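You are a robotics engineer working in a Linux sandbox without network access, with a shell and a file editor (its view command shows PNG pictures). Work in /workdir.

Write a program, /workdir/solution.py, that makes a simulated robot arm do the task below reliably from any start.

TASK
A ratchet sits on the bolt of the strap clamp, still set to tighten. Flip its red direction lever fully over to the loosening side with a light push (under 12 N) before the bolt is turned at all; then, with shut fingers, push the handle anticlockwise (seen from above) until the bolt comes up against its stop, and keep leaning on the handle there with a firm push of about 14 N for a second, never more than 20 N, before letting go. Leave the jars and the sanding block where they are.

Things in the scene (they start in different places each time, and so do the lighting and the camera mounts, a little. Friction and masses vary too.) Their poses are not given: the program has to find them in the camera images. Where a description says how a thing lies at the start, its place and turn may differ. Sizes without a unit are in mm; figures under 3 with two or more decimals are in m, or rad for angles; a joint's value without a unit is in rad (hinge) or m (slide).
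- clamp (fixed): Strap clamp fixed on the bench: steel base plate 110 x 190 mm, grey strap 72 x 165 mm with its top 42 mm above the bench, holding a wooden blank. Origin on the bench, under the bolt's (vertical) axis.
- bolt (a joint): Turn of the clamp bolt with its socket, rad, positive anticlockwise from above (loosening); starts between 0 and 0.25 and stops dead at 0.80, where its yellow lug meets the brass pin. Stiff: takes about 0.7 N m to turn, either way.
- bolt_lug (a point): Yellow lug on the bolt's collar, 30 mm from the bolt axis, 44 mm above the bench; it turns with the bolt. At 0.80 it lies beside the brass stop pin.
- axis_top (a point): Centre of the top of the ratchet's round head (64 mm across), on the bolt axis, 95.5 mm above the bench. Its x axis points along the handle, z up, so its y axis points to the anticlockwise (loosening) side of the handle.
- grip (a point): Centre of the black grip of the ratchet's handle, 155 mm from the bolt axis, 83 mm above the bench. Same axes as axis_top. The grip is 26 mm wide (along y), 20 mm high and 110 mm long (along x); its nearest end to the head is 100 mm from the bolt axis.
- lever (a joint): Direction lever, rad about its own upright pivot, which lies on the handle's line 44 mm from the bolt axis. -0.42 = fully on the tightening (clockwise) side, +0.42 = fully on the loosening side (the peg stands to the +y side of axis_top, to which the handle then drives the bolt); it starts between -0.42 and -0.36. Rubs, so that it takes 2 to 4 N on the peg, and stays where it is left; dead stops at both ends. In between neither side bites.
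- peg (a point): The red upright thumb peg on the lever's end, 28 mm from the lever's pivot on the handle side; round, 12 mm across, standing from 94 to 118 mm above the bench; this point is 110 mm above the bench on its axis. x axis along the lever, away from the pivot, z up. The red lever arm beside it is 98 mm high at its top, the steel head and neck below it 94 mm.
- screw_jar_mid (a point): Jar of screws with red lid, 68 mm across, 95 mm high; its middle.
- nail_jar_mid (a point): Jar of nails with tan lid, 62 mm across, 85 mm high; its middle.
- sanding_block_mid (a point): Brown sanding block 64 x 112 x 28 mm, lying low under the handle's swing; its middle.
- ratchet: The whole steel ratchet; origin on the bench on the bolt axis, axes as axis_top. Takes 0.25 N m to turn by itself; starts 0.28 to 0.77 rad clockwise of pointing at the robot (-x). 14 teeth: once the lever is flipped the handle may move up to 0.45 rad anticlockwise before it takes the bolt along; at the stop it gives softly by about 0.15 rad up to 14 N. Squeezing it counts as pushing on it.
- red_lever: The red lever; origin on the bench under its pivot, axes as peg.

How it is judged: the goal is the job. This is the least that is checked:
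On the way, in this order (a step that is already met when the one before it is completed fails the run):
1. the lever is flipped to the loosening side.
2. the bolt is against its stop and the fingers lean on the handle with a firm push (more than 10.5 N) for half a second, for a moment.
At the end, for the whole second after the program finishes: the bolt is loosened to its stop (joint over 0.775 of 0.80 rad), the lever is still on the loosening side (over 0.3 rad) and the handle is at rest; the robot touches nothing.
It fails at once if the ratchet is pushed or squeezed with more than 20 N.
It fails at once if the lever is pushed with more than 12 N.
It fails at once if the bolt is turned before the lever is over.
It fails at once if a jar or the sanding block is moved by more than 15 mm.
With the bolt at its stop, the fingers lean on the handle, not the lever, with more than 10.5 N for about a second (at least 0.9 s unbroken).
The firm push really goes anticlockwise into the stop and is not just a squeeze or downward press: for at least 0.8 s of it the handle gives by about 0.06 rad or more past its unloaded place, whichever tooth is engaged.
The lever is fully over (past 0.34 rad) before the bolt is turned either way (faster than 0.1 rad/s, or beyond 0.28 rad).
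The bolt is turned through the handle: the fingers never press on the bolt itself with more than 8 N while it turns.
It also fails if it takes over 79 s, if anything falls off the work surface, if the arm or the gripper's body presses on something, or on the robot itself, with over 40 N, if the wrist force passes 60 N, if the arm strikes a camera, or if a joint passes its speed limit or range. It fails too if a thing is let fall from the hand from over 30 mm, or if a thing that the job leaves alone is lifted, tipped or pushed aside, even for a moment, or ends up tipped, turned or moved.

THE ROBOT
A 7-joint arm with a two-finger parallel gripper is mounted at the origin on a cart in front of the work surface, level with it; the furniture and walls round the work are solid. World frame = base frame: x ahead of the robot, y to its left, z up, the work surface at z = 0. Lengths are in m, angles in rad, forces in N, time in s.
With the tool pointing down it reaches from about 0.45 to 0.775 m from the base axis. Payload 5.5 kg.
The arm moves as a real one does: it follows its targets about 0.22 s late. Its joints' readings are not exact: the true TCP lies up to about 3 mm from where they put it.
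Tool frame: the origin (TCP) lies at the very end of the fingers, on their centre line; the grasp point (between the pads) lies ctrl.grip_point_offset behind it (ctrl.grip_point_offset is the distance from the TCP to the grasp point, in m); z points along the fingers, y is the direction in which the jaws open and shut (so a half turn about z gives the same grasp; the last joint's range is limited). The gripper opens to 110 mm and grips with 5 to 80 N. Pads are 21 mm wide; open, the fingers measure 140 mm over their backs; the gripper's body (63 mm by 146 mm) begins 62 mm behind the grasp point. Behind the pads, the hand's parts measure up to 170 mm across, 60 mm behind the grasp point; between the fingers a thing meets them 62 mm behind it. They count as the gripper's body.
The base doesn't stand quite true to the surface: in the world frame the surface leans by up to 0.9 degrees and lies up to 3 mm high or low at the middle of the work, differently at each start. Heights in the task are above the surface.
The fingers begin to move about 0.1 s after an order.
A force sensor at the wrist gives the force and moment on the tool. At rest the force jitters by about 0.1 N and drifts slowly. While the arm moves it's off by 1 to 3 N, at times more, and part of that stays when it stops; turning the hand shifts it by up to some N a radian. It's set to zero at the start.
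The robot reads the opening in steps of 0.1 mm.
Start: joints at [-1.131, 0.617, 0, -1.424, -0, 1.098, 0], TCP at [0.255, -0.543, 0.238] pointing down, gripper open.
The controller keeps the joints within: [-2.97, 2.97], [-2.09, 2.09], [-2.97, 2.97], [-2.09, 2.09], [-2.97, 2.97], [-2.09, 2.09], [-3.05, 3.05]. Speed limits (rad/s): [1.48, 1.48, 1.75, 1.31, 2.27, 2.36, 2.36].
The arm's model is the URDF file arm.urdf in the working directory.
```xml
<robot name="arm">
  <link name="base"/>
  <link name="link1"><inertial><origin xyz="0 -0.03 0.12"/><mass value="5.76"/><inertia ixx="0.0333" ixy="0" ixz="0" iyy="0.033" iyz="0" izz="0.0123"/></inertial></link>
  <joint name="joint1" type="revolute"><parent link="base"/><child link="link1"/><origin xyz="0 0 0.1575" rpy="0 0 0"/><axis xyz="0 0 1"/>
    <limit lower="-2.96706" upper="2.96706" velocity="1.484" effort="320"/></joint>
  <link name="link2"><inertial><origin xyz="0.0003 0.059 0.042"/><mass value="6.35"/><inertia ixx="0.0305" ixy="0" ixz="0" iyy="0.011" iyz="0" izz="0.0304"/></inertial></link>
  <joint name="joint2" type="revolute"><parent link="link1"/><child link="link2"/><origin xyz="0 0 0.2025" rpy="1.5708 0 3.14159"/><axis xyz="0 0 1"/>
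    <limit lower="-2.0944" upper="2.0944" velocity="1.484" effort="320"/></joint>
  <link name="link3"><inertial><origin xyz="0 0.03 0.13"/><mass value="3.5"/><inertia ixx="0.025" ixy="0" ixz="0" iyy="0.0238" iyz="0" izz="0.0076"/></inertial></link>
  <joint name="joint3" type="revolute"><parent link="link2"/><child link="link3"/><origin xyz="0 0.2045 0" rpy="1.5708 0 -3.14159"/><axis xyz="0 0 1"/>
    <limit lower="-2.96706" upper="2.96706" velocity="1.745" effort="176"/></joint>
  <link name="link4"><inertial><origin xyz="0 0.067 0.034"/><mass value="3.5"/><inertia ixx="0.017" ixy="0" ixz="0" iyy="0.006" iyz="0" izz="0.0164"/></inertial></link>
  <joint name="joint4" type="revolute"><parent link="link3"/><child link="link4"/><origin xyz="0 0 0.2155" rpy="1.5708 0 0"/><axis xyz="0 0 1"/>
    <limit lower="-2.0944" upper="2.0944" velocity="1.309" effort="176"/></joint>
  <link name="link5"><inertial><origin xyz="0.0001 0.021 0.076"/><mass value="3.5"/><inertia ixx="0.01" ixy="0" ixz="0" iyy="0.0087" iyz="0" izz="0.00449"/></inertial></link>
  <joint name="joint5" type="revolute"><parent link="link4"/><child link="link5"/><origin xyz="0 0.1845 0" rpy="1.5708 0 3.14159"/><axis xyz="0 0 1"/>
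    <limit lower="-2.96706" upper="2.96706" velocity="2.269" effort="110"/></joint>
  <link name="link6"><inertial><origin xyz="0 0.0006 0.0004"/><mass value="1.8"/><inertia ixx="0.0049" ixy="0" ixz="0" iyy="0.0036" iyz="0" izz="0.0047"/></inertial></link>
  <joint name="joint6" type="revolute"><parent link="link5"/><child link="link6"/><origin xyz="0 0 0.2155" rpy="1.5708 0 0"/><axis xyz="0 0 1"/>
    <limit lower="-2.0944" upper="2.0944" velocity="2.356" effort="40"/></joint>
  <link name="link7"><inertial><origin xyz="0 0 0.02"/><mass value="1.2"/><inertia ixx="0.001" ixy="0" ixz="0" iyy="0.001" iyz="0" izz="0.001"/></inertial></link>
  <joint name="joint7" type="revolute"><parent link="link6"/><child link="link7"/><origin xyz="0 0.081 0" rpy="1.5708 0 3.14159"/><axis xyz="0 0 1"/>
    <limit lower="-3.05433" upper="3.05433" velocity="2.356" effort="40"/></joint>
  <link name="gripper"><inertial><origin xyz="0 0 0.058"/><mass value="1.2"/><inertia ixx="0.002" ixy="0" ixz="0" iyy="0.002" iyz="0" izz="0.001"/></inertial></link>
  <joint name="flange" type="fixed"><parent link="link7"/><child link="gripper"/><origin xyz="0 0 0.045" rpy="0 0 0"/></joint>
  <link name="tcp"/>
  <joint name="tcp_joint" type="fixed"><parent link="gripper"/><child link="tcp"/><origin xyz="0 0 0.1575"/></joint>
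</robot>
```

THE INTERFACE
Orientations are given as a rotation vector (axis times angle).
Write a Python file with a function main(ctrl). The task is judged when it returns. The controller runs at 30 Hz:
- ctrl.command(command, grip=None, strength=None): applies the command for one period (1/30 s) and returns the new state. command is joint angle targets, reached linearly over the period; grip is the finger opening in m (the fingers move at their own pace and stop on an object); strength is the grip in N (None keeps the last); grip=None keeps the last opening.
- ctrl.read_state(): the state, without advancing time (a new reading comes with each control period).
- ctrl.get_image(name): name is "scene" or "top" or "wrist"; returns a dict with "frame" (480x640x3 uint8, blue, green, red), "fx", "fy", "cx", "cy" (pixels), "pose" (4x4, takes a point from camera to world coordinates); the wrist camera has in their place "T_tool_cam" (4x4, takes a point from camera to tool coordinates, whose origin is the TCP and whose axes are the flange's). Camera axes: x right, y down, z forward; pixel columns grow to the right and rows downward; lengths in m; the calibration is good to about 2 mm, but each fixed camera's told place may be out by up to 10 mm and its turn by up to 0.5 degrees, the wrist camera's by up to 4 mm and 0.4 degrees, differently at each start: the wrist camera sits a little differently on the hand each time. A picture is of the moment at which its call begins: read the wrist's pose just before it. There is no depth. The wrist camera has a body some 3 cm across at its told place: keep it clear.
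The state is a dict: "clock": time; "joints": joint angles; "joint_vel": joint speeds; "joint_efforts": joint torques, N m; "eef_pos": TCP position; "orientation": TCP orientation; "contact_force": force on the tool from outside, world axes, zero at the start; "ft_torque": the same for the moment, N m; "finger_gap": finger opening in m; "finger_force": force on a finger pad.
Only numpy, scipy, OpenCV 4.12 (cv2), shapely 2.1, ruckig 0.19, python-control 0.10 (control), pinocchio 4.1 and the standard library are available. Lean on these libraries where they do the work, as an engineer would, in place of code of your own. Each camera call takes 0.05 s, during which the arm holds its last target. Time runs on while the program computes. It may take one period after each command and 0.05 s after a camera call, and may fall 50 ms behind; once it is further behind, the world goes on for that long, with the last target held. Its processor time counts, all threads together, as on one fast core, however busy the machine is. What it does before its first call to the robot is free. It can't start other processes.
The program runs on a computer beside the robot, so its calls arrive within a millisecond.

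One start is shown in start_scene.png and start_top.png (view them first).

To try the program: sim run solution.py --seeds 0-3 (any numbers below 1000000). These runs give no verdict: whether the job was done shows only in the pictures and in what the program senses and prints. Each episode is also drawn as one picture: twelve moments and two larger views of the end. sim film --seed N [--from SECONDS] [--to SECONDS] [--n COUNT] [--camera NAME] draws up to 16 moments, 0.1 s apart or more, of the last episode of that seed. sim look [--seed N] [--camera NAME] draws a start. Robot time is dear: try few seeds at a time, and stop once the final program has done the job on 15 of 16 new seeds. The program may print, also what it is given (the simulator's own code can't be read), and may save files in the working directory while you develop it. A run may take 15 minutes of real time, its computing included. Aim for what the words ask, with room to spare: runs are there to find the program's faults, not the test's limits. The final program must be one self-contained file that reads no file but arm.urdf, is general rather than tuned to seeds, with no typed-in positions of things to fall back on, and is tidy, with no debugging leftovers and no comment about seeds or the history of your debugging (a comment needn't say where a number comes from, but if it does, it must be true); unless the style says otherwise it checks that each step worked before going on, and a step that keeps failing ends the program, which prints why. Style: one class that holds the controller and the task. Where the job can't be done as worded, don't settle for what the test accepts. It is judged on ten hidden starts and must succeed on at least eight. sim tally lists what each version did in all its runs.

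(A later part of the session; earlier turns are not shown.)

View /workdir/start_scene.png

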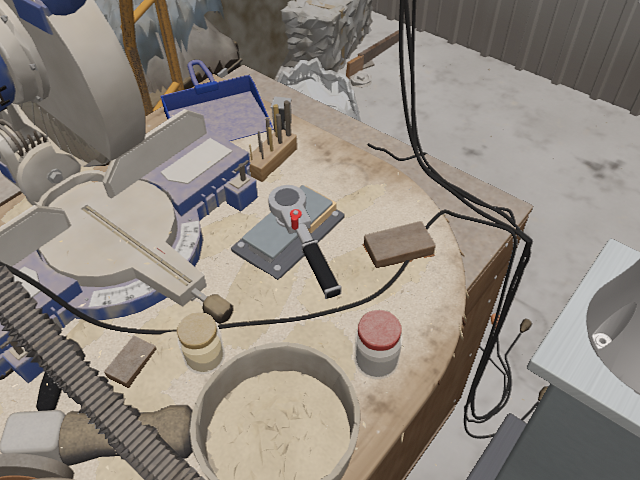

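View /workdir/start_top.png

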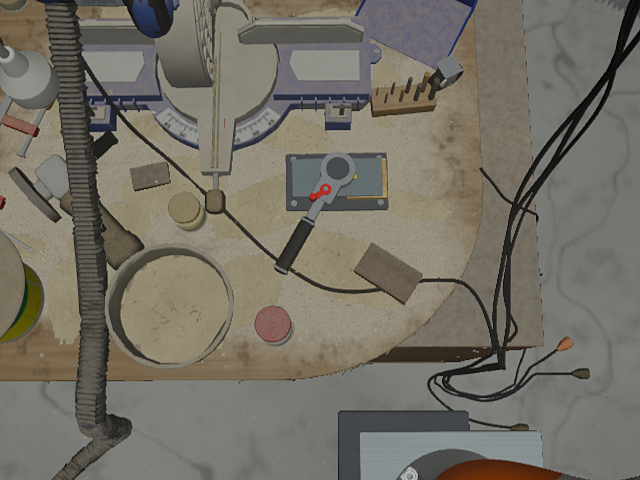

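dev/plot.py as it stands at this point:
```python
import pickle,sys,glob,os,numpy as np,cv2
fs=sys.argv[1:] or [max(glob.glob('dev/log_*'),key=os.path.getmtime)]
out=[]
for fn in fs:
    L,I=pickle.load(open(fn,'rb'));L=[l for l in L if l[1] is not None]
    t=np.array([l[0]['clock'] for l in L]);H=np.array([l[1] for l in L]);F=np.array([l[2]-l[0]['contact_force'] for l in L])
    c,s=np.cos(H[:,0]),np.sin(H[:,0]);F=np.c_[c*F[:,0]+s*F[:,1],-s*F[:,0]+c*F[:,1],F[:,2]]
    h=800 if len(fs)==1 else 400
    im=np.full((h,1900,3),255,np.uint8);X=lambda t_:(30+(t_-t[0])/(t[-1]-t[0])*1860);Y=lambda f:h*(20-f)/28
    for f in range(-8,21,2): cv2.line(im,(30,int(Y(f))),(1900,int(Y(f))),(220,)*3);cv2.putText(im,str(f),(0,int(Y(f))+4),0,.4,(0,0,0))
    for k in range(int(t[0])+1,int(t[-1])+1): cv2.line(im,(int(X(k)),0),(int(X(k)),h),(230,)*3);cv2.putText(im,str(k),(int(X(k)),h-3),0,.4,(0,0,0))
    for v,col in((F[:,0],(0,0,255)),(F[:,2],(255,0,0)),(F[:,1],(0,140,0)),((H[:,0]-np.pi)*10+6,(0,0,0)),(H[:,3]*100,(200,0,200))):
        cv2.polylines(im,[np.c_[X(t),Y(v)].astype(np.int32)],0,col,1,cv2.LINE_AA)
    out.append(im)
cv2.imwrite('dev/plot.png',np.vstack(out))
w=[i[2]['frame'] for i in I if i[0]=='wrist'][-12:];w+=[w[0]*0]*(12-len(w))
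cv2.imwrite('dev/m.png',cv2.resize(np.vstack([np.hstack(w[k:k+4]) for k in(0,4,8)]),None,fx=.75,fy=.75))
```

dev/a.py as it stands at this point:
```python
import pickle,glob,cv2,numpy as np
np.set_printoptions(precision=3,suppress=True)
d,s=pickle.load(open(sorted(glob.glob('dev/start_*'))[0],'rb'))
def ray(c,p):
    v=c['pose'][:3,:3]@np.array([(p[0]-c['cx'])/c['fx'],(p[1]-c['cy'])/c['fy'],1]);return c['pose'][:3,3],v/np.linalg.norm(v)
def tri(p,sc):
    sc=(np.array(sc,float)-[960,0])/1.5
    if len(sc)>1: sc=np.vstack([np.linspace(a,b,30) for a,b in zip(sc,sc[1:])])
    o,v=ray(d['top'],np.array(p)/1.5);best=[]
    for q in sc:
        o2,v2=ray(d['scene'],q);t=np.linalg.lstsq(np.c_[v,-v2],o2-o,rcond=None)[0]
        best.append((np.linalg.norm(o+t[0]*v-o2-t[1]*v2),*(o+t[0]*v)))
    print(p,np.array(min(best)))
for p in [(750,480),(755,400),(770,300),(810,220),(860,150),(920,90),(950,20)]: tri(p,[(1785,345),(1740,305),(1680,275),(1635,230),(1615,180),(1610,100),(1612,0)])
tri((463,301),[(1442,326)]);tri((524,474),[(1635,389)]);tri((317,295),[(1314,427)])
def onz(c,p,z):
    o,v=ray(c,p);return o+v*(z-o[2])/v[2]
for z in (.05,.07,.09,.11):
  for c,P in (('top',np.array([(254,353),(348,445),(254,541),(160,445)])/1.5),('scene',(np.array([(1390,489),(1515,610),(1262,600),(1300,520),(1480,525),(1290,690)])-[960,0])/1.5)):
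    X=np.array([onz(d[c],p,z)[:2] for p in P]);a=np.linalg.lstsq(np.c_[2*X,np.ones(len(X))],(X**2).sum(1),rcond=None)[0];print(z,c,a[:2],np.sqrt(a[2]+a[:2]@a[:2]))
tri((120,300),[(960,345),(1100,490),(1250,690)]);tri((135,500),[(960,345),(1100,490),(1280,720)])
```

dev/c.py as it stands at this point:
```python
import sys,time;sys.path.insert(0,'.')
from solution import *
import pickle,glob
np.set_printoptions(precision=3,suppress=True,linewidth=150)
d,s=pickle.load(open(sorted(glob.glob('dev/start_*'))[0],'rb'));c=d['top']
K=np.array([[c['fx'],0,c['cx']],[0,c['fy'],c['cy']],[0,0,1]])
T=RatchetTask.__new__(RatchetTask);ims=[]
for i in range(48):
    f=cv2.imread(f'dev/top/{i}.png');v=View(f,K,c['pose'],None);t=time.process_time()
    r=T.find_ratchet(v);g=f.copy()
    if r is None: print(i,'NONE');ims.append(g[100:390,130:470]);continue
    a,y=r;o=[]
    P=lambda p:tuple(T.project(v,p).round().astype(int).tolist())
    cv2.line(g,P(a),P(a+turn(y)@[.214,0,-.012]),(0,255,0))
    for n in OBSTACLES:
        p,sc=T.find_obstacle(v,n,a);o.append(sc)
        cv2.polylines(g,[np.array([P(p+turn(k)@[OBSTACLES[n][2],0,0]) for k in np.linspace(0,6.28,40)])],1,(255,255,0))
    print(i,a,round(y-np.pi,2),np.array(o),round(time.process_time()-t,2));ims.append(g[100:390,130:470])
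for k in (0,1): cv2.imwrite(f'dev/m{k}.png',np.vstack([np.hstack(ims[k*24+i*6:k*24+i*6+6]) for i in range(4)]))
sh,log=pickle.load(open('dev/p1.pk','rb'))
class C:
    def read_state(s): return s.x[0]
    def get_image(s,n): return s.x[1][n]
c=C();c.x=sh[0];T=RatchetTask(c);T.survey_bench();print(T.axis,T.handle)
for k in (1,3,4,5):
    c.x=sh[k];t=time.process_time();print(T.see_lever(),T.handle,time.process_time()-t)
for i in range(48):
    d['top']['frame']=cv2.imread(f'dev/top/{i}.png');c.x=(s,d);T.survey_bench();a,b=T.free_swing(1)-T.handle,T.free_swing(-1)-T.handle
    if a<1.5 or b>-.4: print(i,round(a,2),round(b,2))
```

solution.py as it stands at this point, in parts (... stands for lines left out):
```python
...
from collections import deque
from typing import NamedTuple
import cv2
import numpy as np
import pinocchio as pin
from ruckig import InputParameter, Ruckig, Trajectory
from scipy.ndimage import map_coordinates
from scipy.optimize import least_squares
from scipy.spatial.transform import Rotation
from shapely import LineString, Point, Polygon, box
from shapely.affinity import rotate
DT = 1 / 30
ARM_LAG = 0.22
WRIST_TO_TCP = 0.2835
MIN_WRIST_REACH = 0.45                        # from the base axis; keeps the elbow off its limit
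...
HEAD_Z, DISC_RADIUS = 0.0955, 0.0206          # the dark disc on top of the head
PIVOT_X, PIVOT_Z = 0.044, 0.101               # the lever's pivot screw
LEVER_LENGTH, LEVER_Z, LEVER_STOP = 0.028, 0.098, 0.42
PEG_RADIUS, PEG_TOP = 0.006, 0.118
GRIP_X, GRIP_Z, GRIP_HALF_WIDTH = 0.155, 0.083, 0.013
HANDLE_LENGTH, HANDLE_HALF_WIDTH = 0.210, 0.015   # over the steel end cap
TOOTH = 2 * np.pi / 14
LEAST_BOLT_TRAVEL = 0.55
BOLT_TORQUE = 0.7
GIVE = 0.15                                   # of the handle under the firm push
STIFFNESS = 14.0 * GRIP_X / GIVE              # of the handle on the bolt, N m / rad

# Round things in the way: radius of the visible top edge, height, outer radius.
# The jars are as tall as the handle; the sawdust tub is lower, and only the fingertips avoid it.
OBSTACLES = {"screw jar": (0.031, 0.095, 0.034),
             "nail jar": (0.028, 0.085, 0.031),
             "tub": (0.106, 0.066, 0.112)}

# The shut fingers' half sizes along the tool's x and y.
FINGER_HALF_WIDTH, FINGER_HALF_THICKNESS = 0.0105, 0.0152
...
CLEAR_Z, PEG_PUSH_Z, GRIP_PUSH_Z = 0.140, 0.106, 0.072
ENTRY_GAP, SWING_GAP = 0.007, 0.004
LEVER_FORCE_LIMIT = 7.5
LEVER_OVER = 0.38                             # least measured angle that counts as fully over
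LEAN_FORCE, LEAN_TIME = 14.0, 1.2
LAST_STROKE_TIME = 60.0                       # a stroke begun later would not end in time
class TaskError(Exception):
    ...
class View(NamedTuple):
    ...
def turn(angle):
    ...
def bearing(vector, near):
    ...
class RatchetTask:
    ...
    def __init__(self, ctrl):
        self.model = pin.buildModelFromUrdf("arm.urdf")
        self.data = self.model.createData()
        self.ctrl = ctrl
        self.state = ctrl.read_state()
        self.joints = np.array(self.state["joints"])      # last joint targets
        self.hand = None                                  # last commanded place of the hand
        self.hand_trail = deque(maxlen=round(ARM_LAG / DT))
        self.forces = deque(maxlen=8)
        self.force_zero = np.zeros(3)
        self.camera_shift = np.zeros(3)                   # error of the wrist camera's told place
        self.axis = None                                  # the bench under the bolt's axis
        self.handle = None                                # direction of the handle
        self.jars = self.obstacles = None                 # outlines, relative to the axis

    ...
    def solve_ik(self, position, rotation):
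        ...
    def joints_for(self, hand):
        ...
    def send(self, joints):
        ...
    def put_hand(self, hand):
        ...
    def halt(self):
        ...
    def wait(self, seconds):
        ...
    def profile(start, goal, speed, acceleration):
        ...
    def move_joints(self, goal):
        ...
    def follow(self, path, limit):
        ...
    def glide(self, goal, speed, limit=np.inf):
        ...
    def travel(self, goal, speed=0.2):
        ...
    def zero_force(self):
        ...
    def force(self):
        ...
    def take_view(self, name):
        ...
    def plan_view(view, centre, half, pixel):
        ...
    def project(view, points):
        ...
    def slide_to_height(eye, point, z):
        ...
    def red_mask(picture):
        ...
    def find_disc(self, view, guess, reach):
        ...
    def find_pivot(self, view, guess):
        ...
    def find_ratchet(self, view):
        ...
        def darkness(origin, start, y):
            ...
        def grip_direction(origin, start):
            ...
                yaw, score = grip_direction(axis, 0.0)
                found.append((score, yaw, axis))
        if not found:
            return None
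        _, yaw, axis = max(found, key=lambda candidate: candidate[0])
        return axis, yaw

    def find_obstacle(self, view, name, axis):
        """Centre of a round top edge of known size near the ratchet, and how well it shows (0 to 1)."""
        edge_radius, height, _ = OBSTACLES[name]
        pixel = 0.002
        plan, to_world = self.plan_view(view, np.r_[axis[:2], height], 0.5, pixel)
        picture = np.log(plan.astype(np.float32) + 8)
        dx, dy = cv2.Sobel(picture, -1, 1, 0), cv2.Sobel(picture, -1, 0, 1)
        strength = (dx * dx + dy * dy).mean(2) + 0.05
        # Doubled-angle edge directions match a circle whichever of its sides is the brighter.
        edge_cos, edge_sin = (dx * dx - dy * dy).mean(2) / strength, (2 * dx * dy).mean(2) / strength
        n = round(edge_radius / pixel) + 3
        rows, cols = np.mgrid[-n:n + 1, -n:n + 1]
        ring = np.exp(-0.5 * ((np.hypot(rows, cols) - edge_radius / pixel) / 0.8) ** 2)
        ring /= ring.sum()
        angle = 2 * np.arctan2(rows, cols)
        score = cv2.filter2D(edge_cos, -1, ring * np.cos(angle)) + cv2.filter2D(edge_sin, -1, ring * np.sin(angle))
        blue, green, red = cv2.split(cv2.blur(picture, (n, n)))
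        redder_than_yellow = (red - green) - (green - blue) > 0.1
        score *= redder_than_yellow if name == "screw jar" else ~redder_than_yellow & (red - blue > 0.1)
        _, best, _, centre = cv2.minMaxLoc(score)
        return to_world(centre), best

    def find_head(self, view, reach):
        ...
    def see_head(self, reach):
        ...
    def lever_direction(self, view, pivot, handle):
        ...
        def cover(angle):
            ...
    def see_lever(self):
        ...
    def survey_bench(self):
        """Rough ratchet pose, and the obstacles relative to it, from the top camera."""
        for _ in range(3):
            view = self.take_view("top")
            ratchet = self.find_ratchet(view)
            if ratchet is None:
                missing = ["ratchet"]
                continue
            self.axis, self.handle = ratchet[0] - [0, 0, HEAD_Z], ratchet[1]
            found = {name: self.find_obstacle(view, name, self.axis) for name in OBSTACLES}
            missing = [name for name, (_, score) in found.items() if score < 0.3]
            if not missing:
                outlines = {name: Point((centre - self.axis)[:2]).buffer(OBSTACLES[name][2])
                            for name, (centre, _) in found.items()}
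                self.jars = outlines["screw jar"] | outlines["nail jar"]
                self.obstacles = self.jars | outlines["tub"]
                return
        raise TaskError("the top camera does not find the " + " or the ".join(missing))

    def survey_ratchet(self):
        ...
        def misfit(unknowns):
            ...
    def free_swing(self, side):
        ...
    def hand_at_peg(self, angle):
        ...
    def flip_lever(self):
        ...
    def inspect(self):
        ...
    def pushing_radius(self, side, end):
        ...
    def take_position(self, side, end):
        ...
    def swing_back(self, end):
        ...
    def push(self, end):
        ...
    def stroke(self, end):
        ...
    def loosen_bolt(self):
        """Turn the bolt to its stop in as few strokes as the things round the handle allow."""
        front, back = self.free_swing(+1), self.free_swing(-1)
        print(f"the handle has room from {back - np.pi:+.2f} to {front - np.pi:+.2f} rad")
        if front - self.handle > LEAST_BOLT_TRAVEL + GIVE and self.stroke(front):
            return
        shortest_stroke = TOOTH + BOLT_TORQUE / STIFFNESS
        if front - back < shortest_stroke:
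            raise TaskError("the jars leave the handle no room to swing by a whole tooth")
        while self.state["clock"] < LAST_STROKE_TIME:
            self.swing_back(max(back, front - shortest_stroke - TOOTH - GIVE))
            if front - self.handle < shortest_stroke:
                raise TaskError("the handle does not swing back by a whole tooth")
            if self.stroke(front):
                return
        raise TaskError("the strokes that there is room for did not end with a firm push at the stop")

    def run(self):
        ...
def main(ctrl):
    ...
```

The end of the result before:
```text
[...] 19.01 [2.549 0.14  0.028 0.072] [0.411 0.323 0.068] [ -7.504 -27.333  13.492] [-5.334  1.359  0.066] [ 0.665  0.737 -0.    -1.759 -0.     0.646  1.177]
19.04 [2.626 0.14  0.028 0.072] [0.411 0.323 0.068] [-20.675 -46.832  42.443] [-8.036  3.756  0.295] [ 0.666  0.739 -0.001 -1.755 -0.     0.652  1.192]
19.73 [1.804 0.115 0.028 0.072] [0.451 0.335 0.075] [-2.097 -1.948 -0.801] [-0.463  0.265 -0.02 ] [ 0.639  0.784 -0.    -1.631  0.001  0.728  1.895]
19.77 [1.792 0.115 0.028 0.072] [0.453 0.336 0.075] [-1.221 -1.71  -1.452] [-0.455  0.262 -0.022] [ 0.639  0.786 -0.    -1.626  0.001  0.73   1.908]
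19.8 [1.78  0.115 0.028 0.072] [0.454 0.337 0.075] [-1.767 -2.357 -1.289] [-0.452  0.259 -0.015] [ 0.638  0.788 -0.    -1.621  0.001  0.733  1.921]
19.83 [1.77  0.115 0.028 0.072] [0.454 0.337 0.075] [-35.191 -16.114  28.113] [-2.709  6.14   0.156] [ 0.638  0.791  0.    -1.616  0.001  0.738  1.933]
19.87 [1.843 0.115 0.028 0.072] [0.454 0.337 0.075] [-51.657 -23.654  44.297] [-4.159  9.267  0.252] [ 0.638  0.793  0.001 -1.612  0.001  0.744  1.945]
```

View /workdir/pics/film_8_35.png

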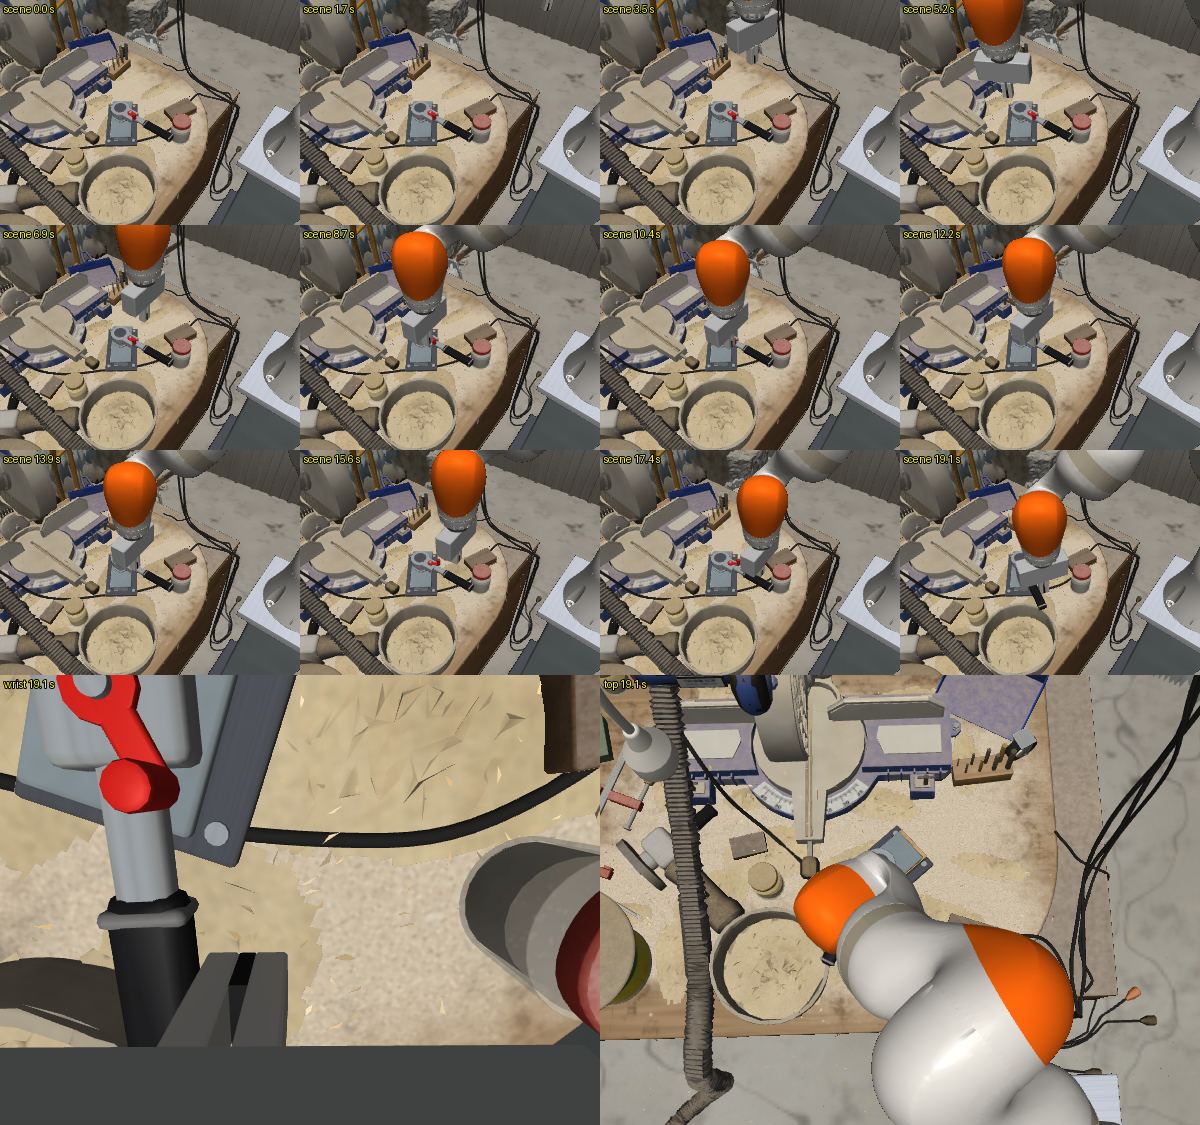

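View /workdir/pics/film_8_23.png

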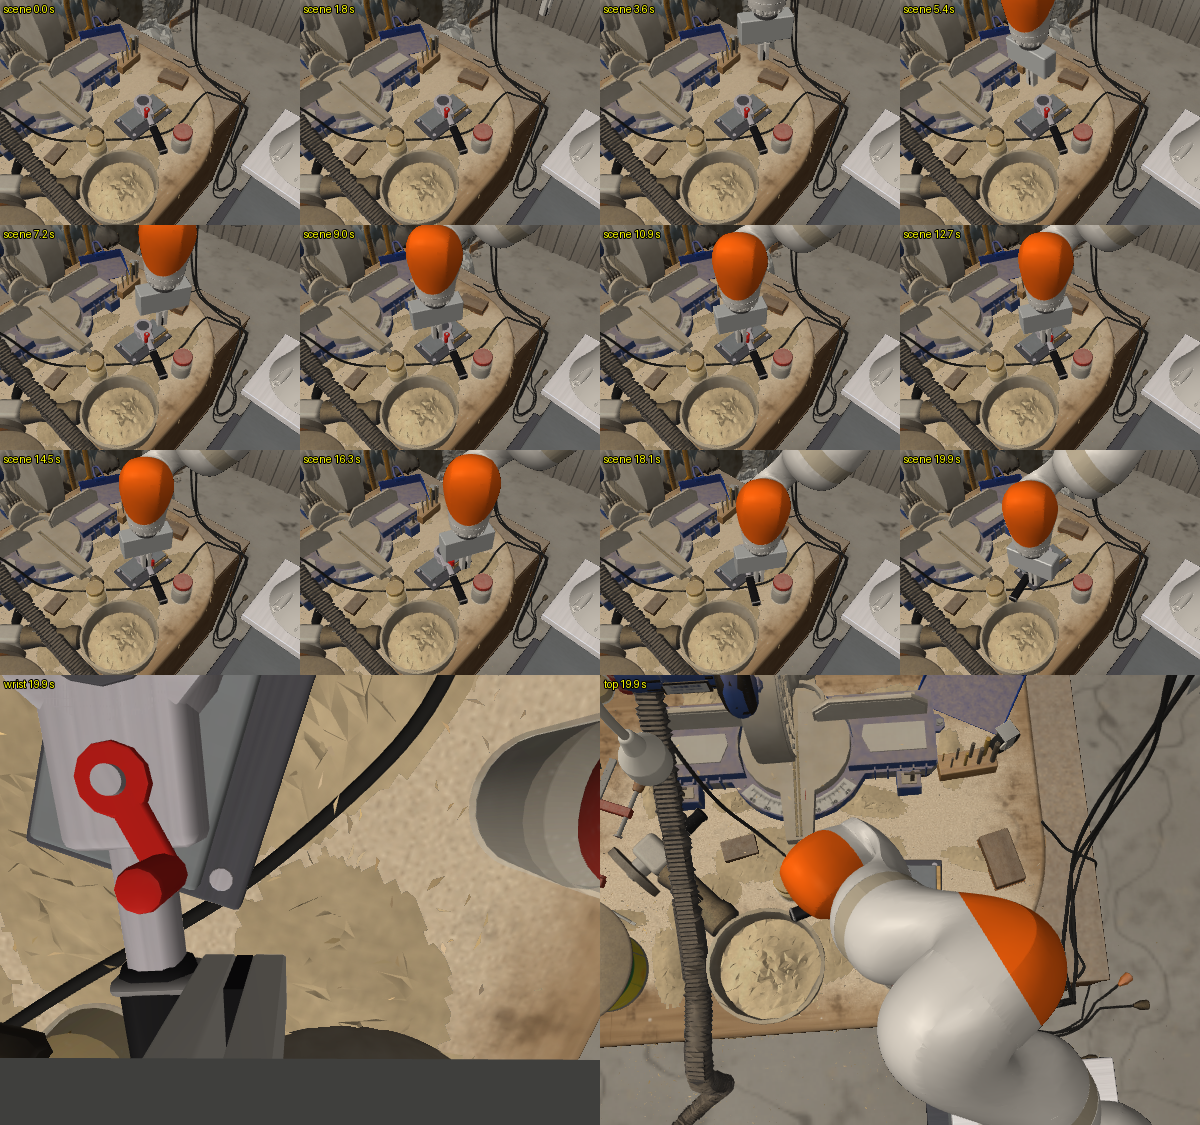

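```bash
cd /workdir; cat > dev/h.py <<'E'
import sys;sys.path.insert(0,'.')
from solution import *
import pickle
class C:
    def read_state(s): return s.x[1]
    def get_image(s,n): return s.x[2]
rows=[]
for f in ('dev/log_7975810.pk','dev/log_7977211.pk','dev/log_7992407.pk'):
    L,I=pickle.load(open(f,'rb'));c=C();c.x=I[0];T=RatchetTask(c);ax=L[-1][3];r=[]
    p=L[-2][0]['eef_pos']-ax;print('handle',bearing(p,3)-np.arcsin(.0282/np.hypot(*p[:2]))-np.pi)
    for k in (0,1,2,-1):
        c.x=I[k];v=T.take_view(I[k][0]);im,_=T.plan_view(v,ax+[0,0,.042],.1,.0004);r.append(cv2.convertScaleAbs(im[::-1],alpha=1.5))
        e=cv2.Canny(cv2.GaussianBlur(im,(0,0),1.5),10,25);l=cv2.HoughLines(e,1,.004,130)
        if l is not None and k: print(k,((l[:5,0,1]+.6)%(np.pi/2)-.6).round(3))
    rows.append(np.hstack(r))
cv2.imwrite('dev/m.png',np.vstack(rows))
E
python3 dev/h.py
```

View /workdir/dev/m.png

```text
handle -0.5112628654410467
1 [0.7   0.696 0.7   0.692 0.697]
2 [0.7   0.7   0.692 0.704 0.7  ]
-1 [0.7   0.7   0.692 0.697 0.701]
handle -1.2856252697032469
1 [-0.082 -0.082 -0.078 -0.086 -0.086]
2 [-0.086 -0.587 -0.571 -0.575 -0.587]
-1 [-0.086 -0.078 -0.082 -0.083 -0.074]
handle -0.1308812301623341
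1 [ 0.064  0.076  0.08  -0.058  0.072]
2 [ 0.072  0.94   0.944 -0.05   0.064]
-1 [0.072 0.076 0.068 0.072 0.068]
```

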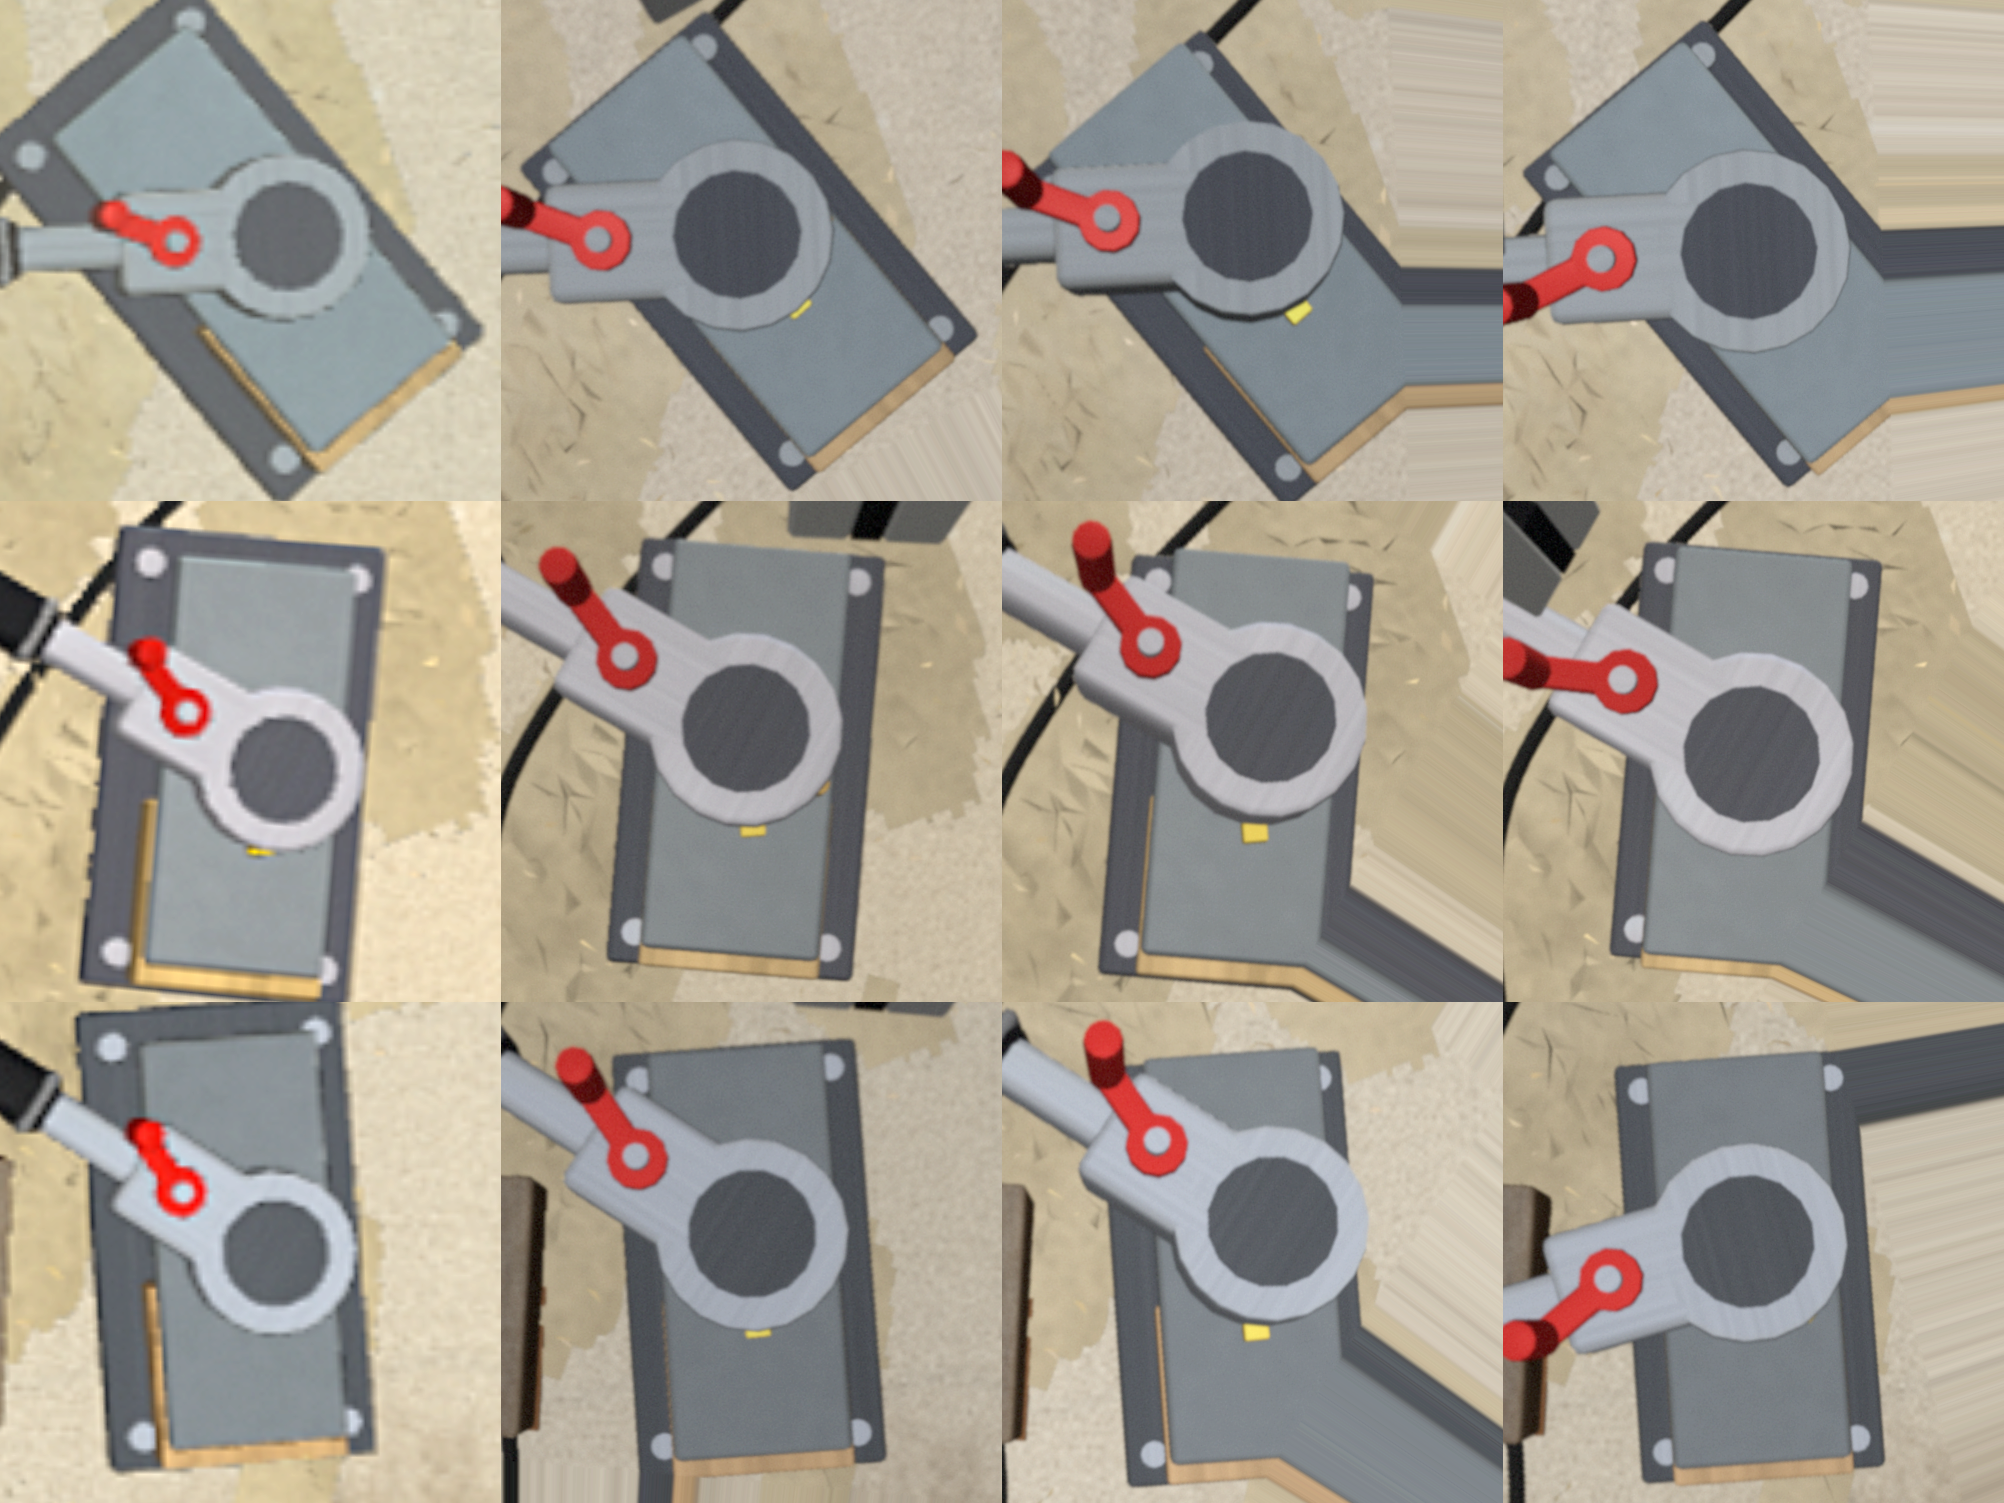

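```bash
cd /workdir; python3 - <<'E'
s=open('solution.py').read()
def rep(a,b):
    global s
    assert a in s,a
    s=s.replace(a,b)
rep('''
# Round things in''','''
# The clamp. The handle's directions are counted from the base plate's short axis.
PLATE_HALF_SIZE, PLATE_Z = np.array([0.055, 0.095]), 0.008
HANDLE_START = -0.525                         # middle of the range in which it starts
HANDLE_BACK_LIMIT = -1.12                     # it meets a hard stop at -1.20

# Round things in''')
rep('''        self.jars = self''','''        self.clamp = None                                 # direction of the base plate's short axis
        self.jars = self''')
rep('''    def find_obstacle(self''','''    def find_clamp(self, view):
        """Direction of the clamp: that at which the plate's outline parts bluish steel from wood."""
        blue, _, red = cv2.split(np.log(cv2.GaussianBlur(view.frame, (0, 0), 0.8) + 8.0))
        yaws = self.handle - HANDLE_START + np.arange(-0.5, 0.5, 0.005)
        turns = Rotation.from_euler("z", yaws[:, None]).as_matrix()

        def blueness(margin):
            outline = box(*-PLATE_HALF_SIZE - margin, *PLATE_HALF_SIZE + margin).exterior.segmentize(0.005)
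            points = np.array([[x, y, PLATE_Z] for x, y in outline.coords])
            pixels = self.project(view, self.axis + points @ turns.transpose(0, 2, 1))
            return map_coordinates(blue - red, (pixels[..., 1], pixels[..., 0]), order=1, mode="nearest").mean(1)

        score = sum(blueness(-margin) - blueness(margin) for margin in (0.002, 0.004))
        return yaws[score.argmax()]

    def find_obstacle(self''')
rep('''            found = {name''','''            self.clamp = self.find_clamp(view)
            found = {name''')
rep('''self.free_swing(+1), self.free_swing(-1)
''','''self.free_swing(+1), max(self.free_swing(-1), self.clamp + HANDLE_BACK_LIMIT)
''')
open('solution.py','w').write(s)
E
cat > dev/c2.py <<'E'
import sys,time;sys.path.insert(0,'.')
from solution import *
import pickle,glob
d,s=pickle.load(open(sorted(glob.glob('dev/start_*'))[0],'rb'))
class C:
    def read_state(s): return s.x[0]
    def get_image(s,n): return s.x[1][n]
c=C();c.x=(s,d);T=RatchetTask(c);ims=[];rel=[]
for i in range(48):
    g=cv2.imread(f'dev/top/{i}.png');d['top']['frame']=g.copy();T.survey_bench();rel.append(round(T.handle-T.clamp,2))
    P=T.project(T.take_view('top'),np.array([T.axis+turn(T.clamp)@[x*.055,y*.095,.008] for x,y in((1,1),(1,-1),(-1,-1),(-1,1))]))
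    cv2.polylines(g,[P.round().astype(np.int32)],1,(0,255,0));u,v=P.mean(0).astype(int);ims.append(g[v-80:v+80,u-80:u+80])
print(np.array(rel))
cv2.imwrite('dev/m.png',np.vstack([np.hstack(ims[i*12:i*12+12]) for i in range(4)]))
for f in ('dev/log_7975810.pk','dev/log_7977211.pk','dev/log_7992407.pk'):
    L,I=pickle.load(open(f,'rb'));c.x=(I[0][1],{'top':I[0][2]});T.survey_bench();print(T.clamp-np.pi)
E
python3 dev/c2.py
```

View /workdir/dev/m.png

```text
[-0.48 -0.54 -0.46 -0.56 -0.54 -0.56 -0.5  -0.43 -0.56 -0.42 -0.62 -0.37
 -0.6  -0.42 -0.56 -0.58 -0.64 -0.55 -0.5  -0.46 -0.67 -0.4  -0.41 -0.45
 -0.54 -0.63 -0.52 -0.46 -0.37 -0.66 -0.43 -0.63 -0.42 -0.54 -0.47 -0.66
 -0.44 -0.54 -0.58 -0.47 -0.47 -0.58 -0.34 -0.58 -0.46 -0.45 -0.6  -0.58]
0.6950000000000021
-0.08499999999999908
0.0800000000000014
```

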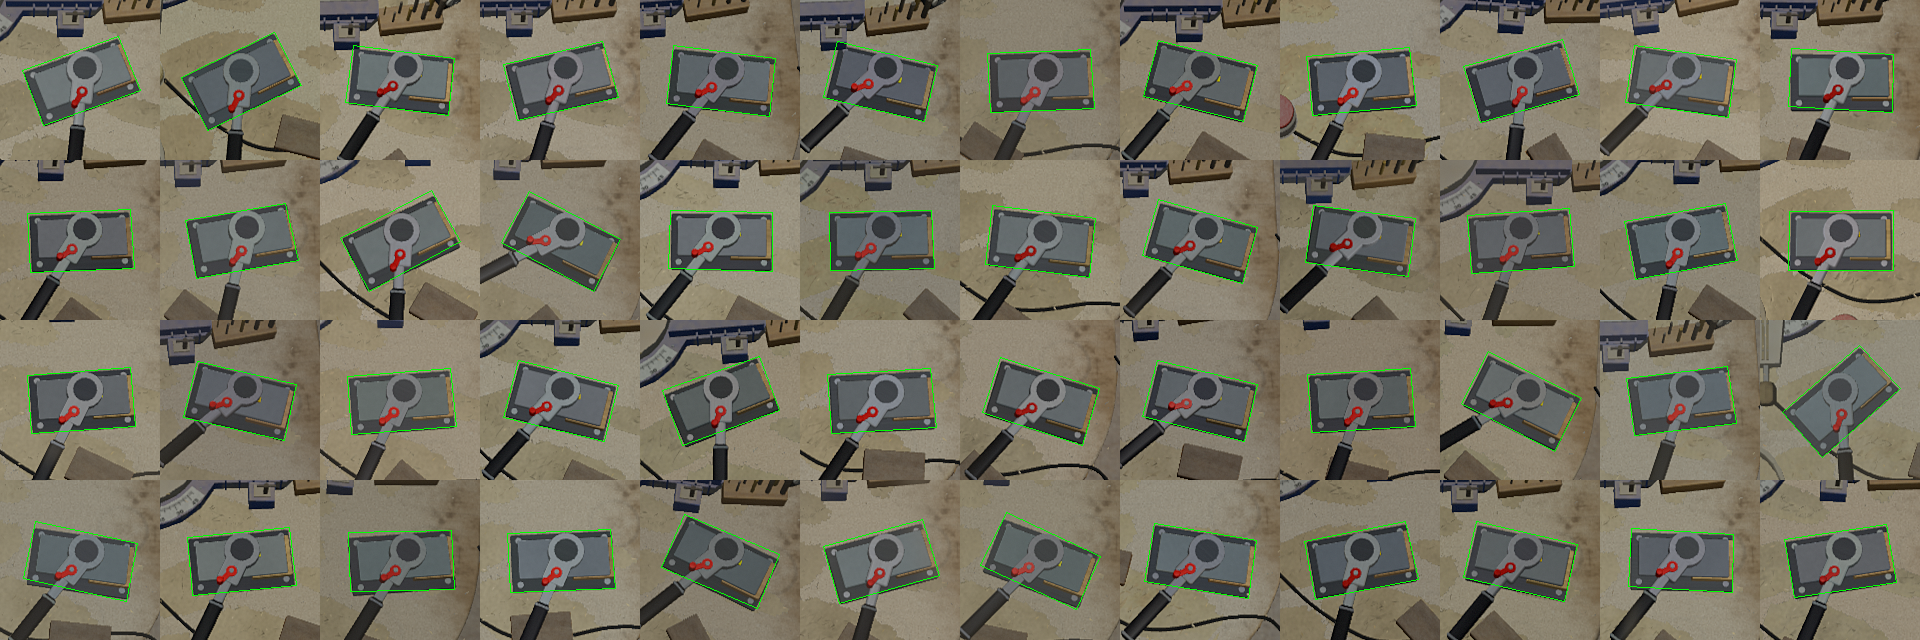

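```bash
cd /workdir; rm dev/log_*; cat solution.py dev/tail.py > dev/t.py; sim run dev/t.py --seeds 35,23,27; python3 dev/plot.py $(ls -tr dev/log_*)
```

View /workdir/dev/plot.png

```text
seed 35: ran (46.73 s, 0.12 s of it while the program computed)
  peaks (forces smoothed over 0.04 s; joint_speed as a share of its limit): {'wrist_N': 14.16, 'joint_speed': 0.69}
  printed:
    bolt axis at [ 0.5472  0.2787 -0.0041], handle +0.05 rad from the robot
    11.2 lever -0.15 handle 0.001 [ 1.8  1.7 -0.1]
    12.6 lever 0.29 handle -0.0 [2.7 2.6 0.5]
    13.7 lever 0.43 handle 0.004 [-1.5  3.2 -0.3]
    lever over at 0.43 rad
    the handle has room from -0.42 to +0.15 rad
    handle swung back to -0.42 rad -0.42499999999999805
    handle swung back to -0.42 rad -0.42499999999999805
    raw 13.93655052231235 [-0.27996196 -0.18189021  0.25444706]
    leant on the handle with 14.1 N for 1.2 s
    bolt at its stop: the handle gave 0.13 rad and sprang back
    done after 45.4 s
    dev/log_8225690.pk
seed 23: ran (48.72 s, 0.05 s of it while the program computed)
  peaks (forces smoothed over 0.04 s; joint_speed as a share of its limit): {'wrist_N': 13.82, 'joint_speed': 0.7}
  printed:
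    bolt axis at [0.5137 0.2349 0.0033], handle -0.52 rad from the robot
    11.4 lever -0.18 handle 0.001 [ 1.9  1.7 -0.1]
    12.9 lever 0.25 handle 0.003 [2.7 3.4 0.3]
    14.1 lever 0.405 handle 0.003 [-2.6  2.6  0.1]
    lever over at 0.41 rad
    the handle has room from -1.20 to -0.35 rad
    handle swung back to -1.20 rad -1.2049999999999992
    handle swung back to -1.20 rad -1.2049999999999992
    raw 13.701176127738124 [0.10443539 0.02904253 0.33146015]
    leant on the handle with 13.6 N for 1.2 s
    bolt at its stop: the handle gave 0.16 rad and sprang back
    done after 47.4 s
    dev/log_8226526.pk
seed 27: ran (16.49 s, 0.07 s of it while the program computed)
  peaks (forces smoothed over 0.04 s; joint_speed as a share of its limit): {'wrist_N': 3.55, 'joint_speed': 0.7}
  printed:
    bolt axis at [ 0.5911  0.198  -0.0012], handle -0.68 rad from the robot
    11.4 lever -0.175 handle 0.001 [1.  1.9 0.5]
    13.0 lever 0.265 handle 0.002 [1.6 2.9 1.1]
    14.1 lever 0.42 handle 0.003 [-2.4  3.3  0.8]
    lever over at 0.42 rad
    the handle has room from -0.93 to -0.44 rad
    stopped: the jars leave the handle no room to swing by a whole tooth
    dev/log_8166561.pk
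seed 23 drawn, picture: /workdir/pics/film_11_23.png
seed 27 drawn, picture: /workdir/pics/film_11_27.png
seed 35 drawn, picture: /workdir/pics/film_11_35.png
3 run
```

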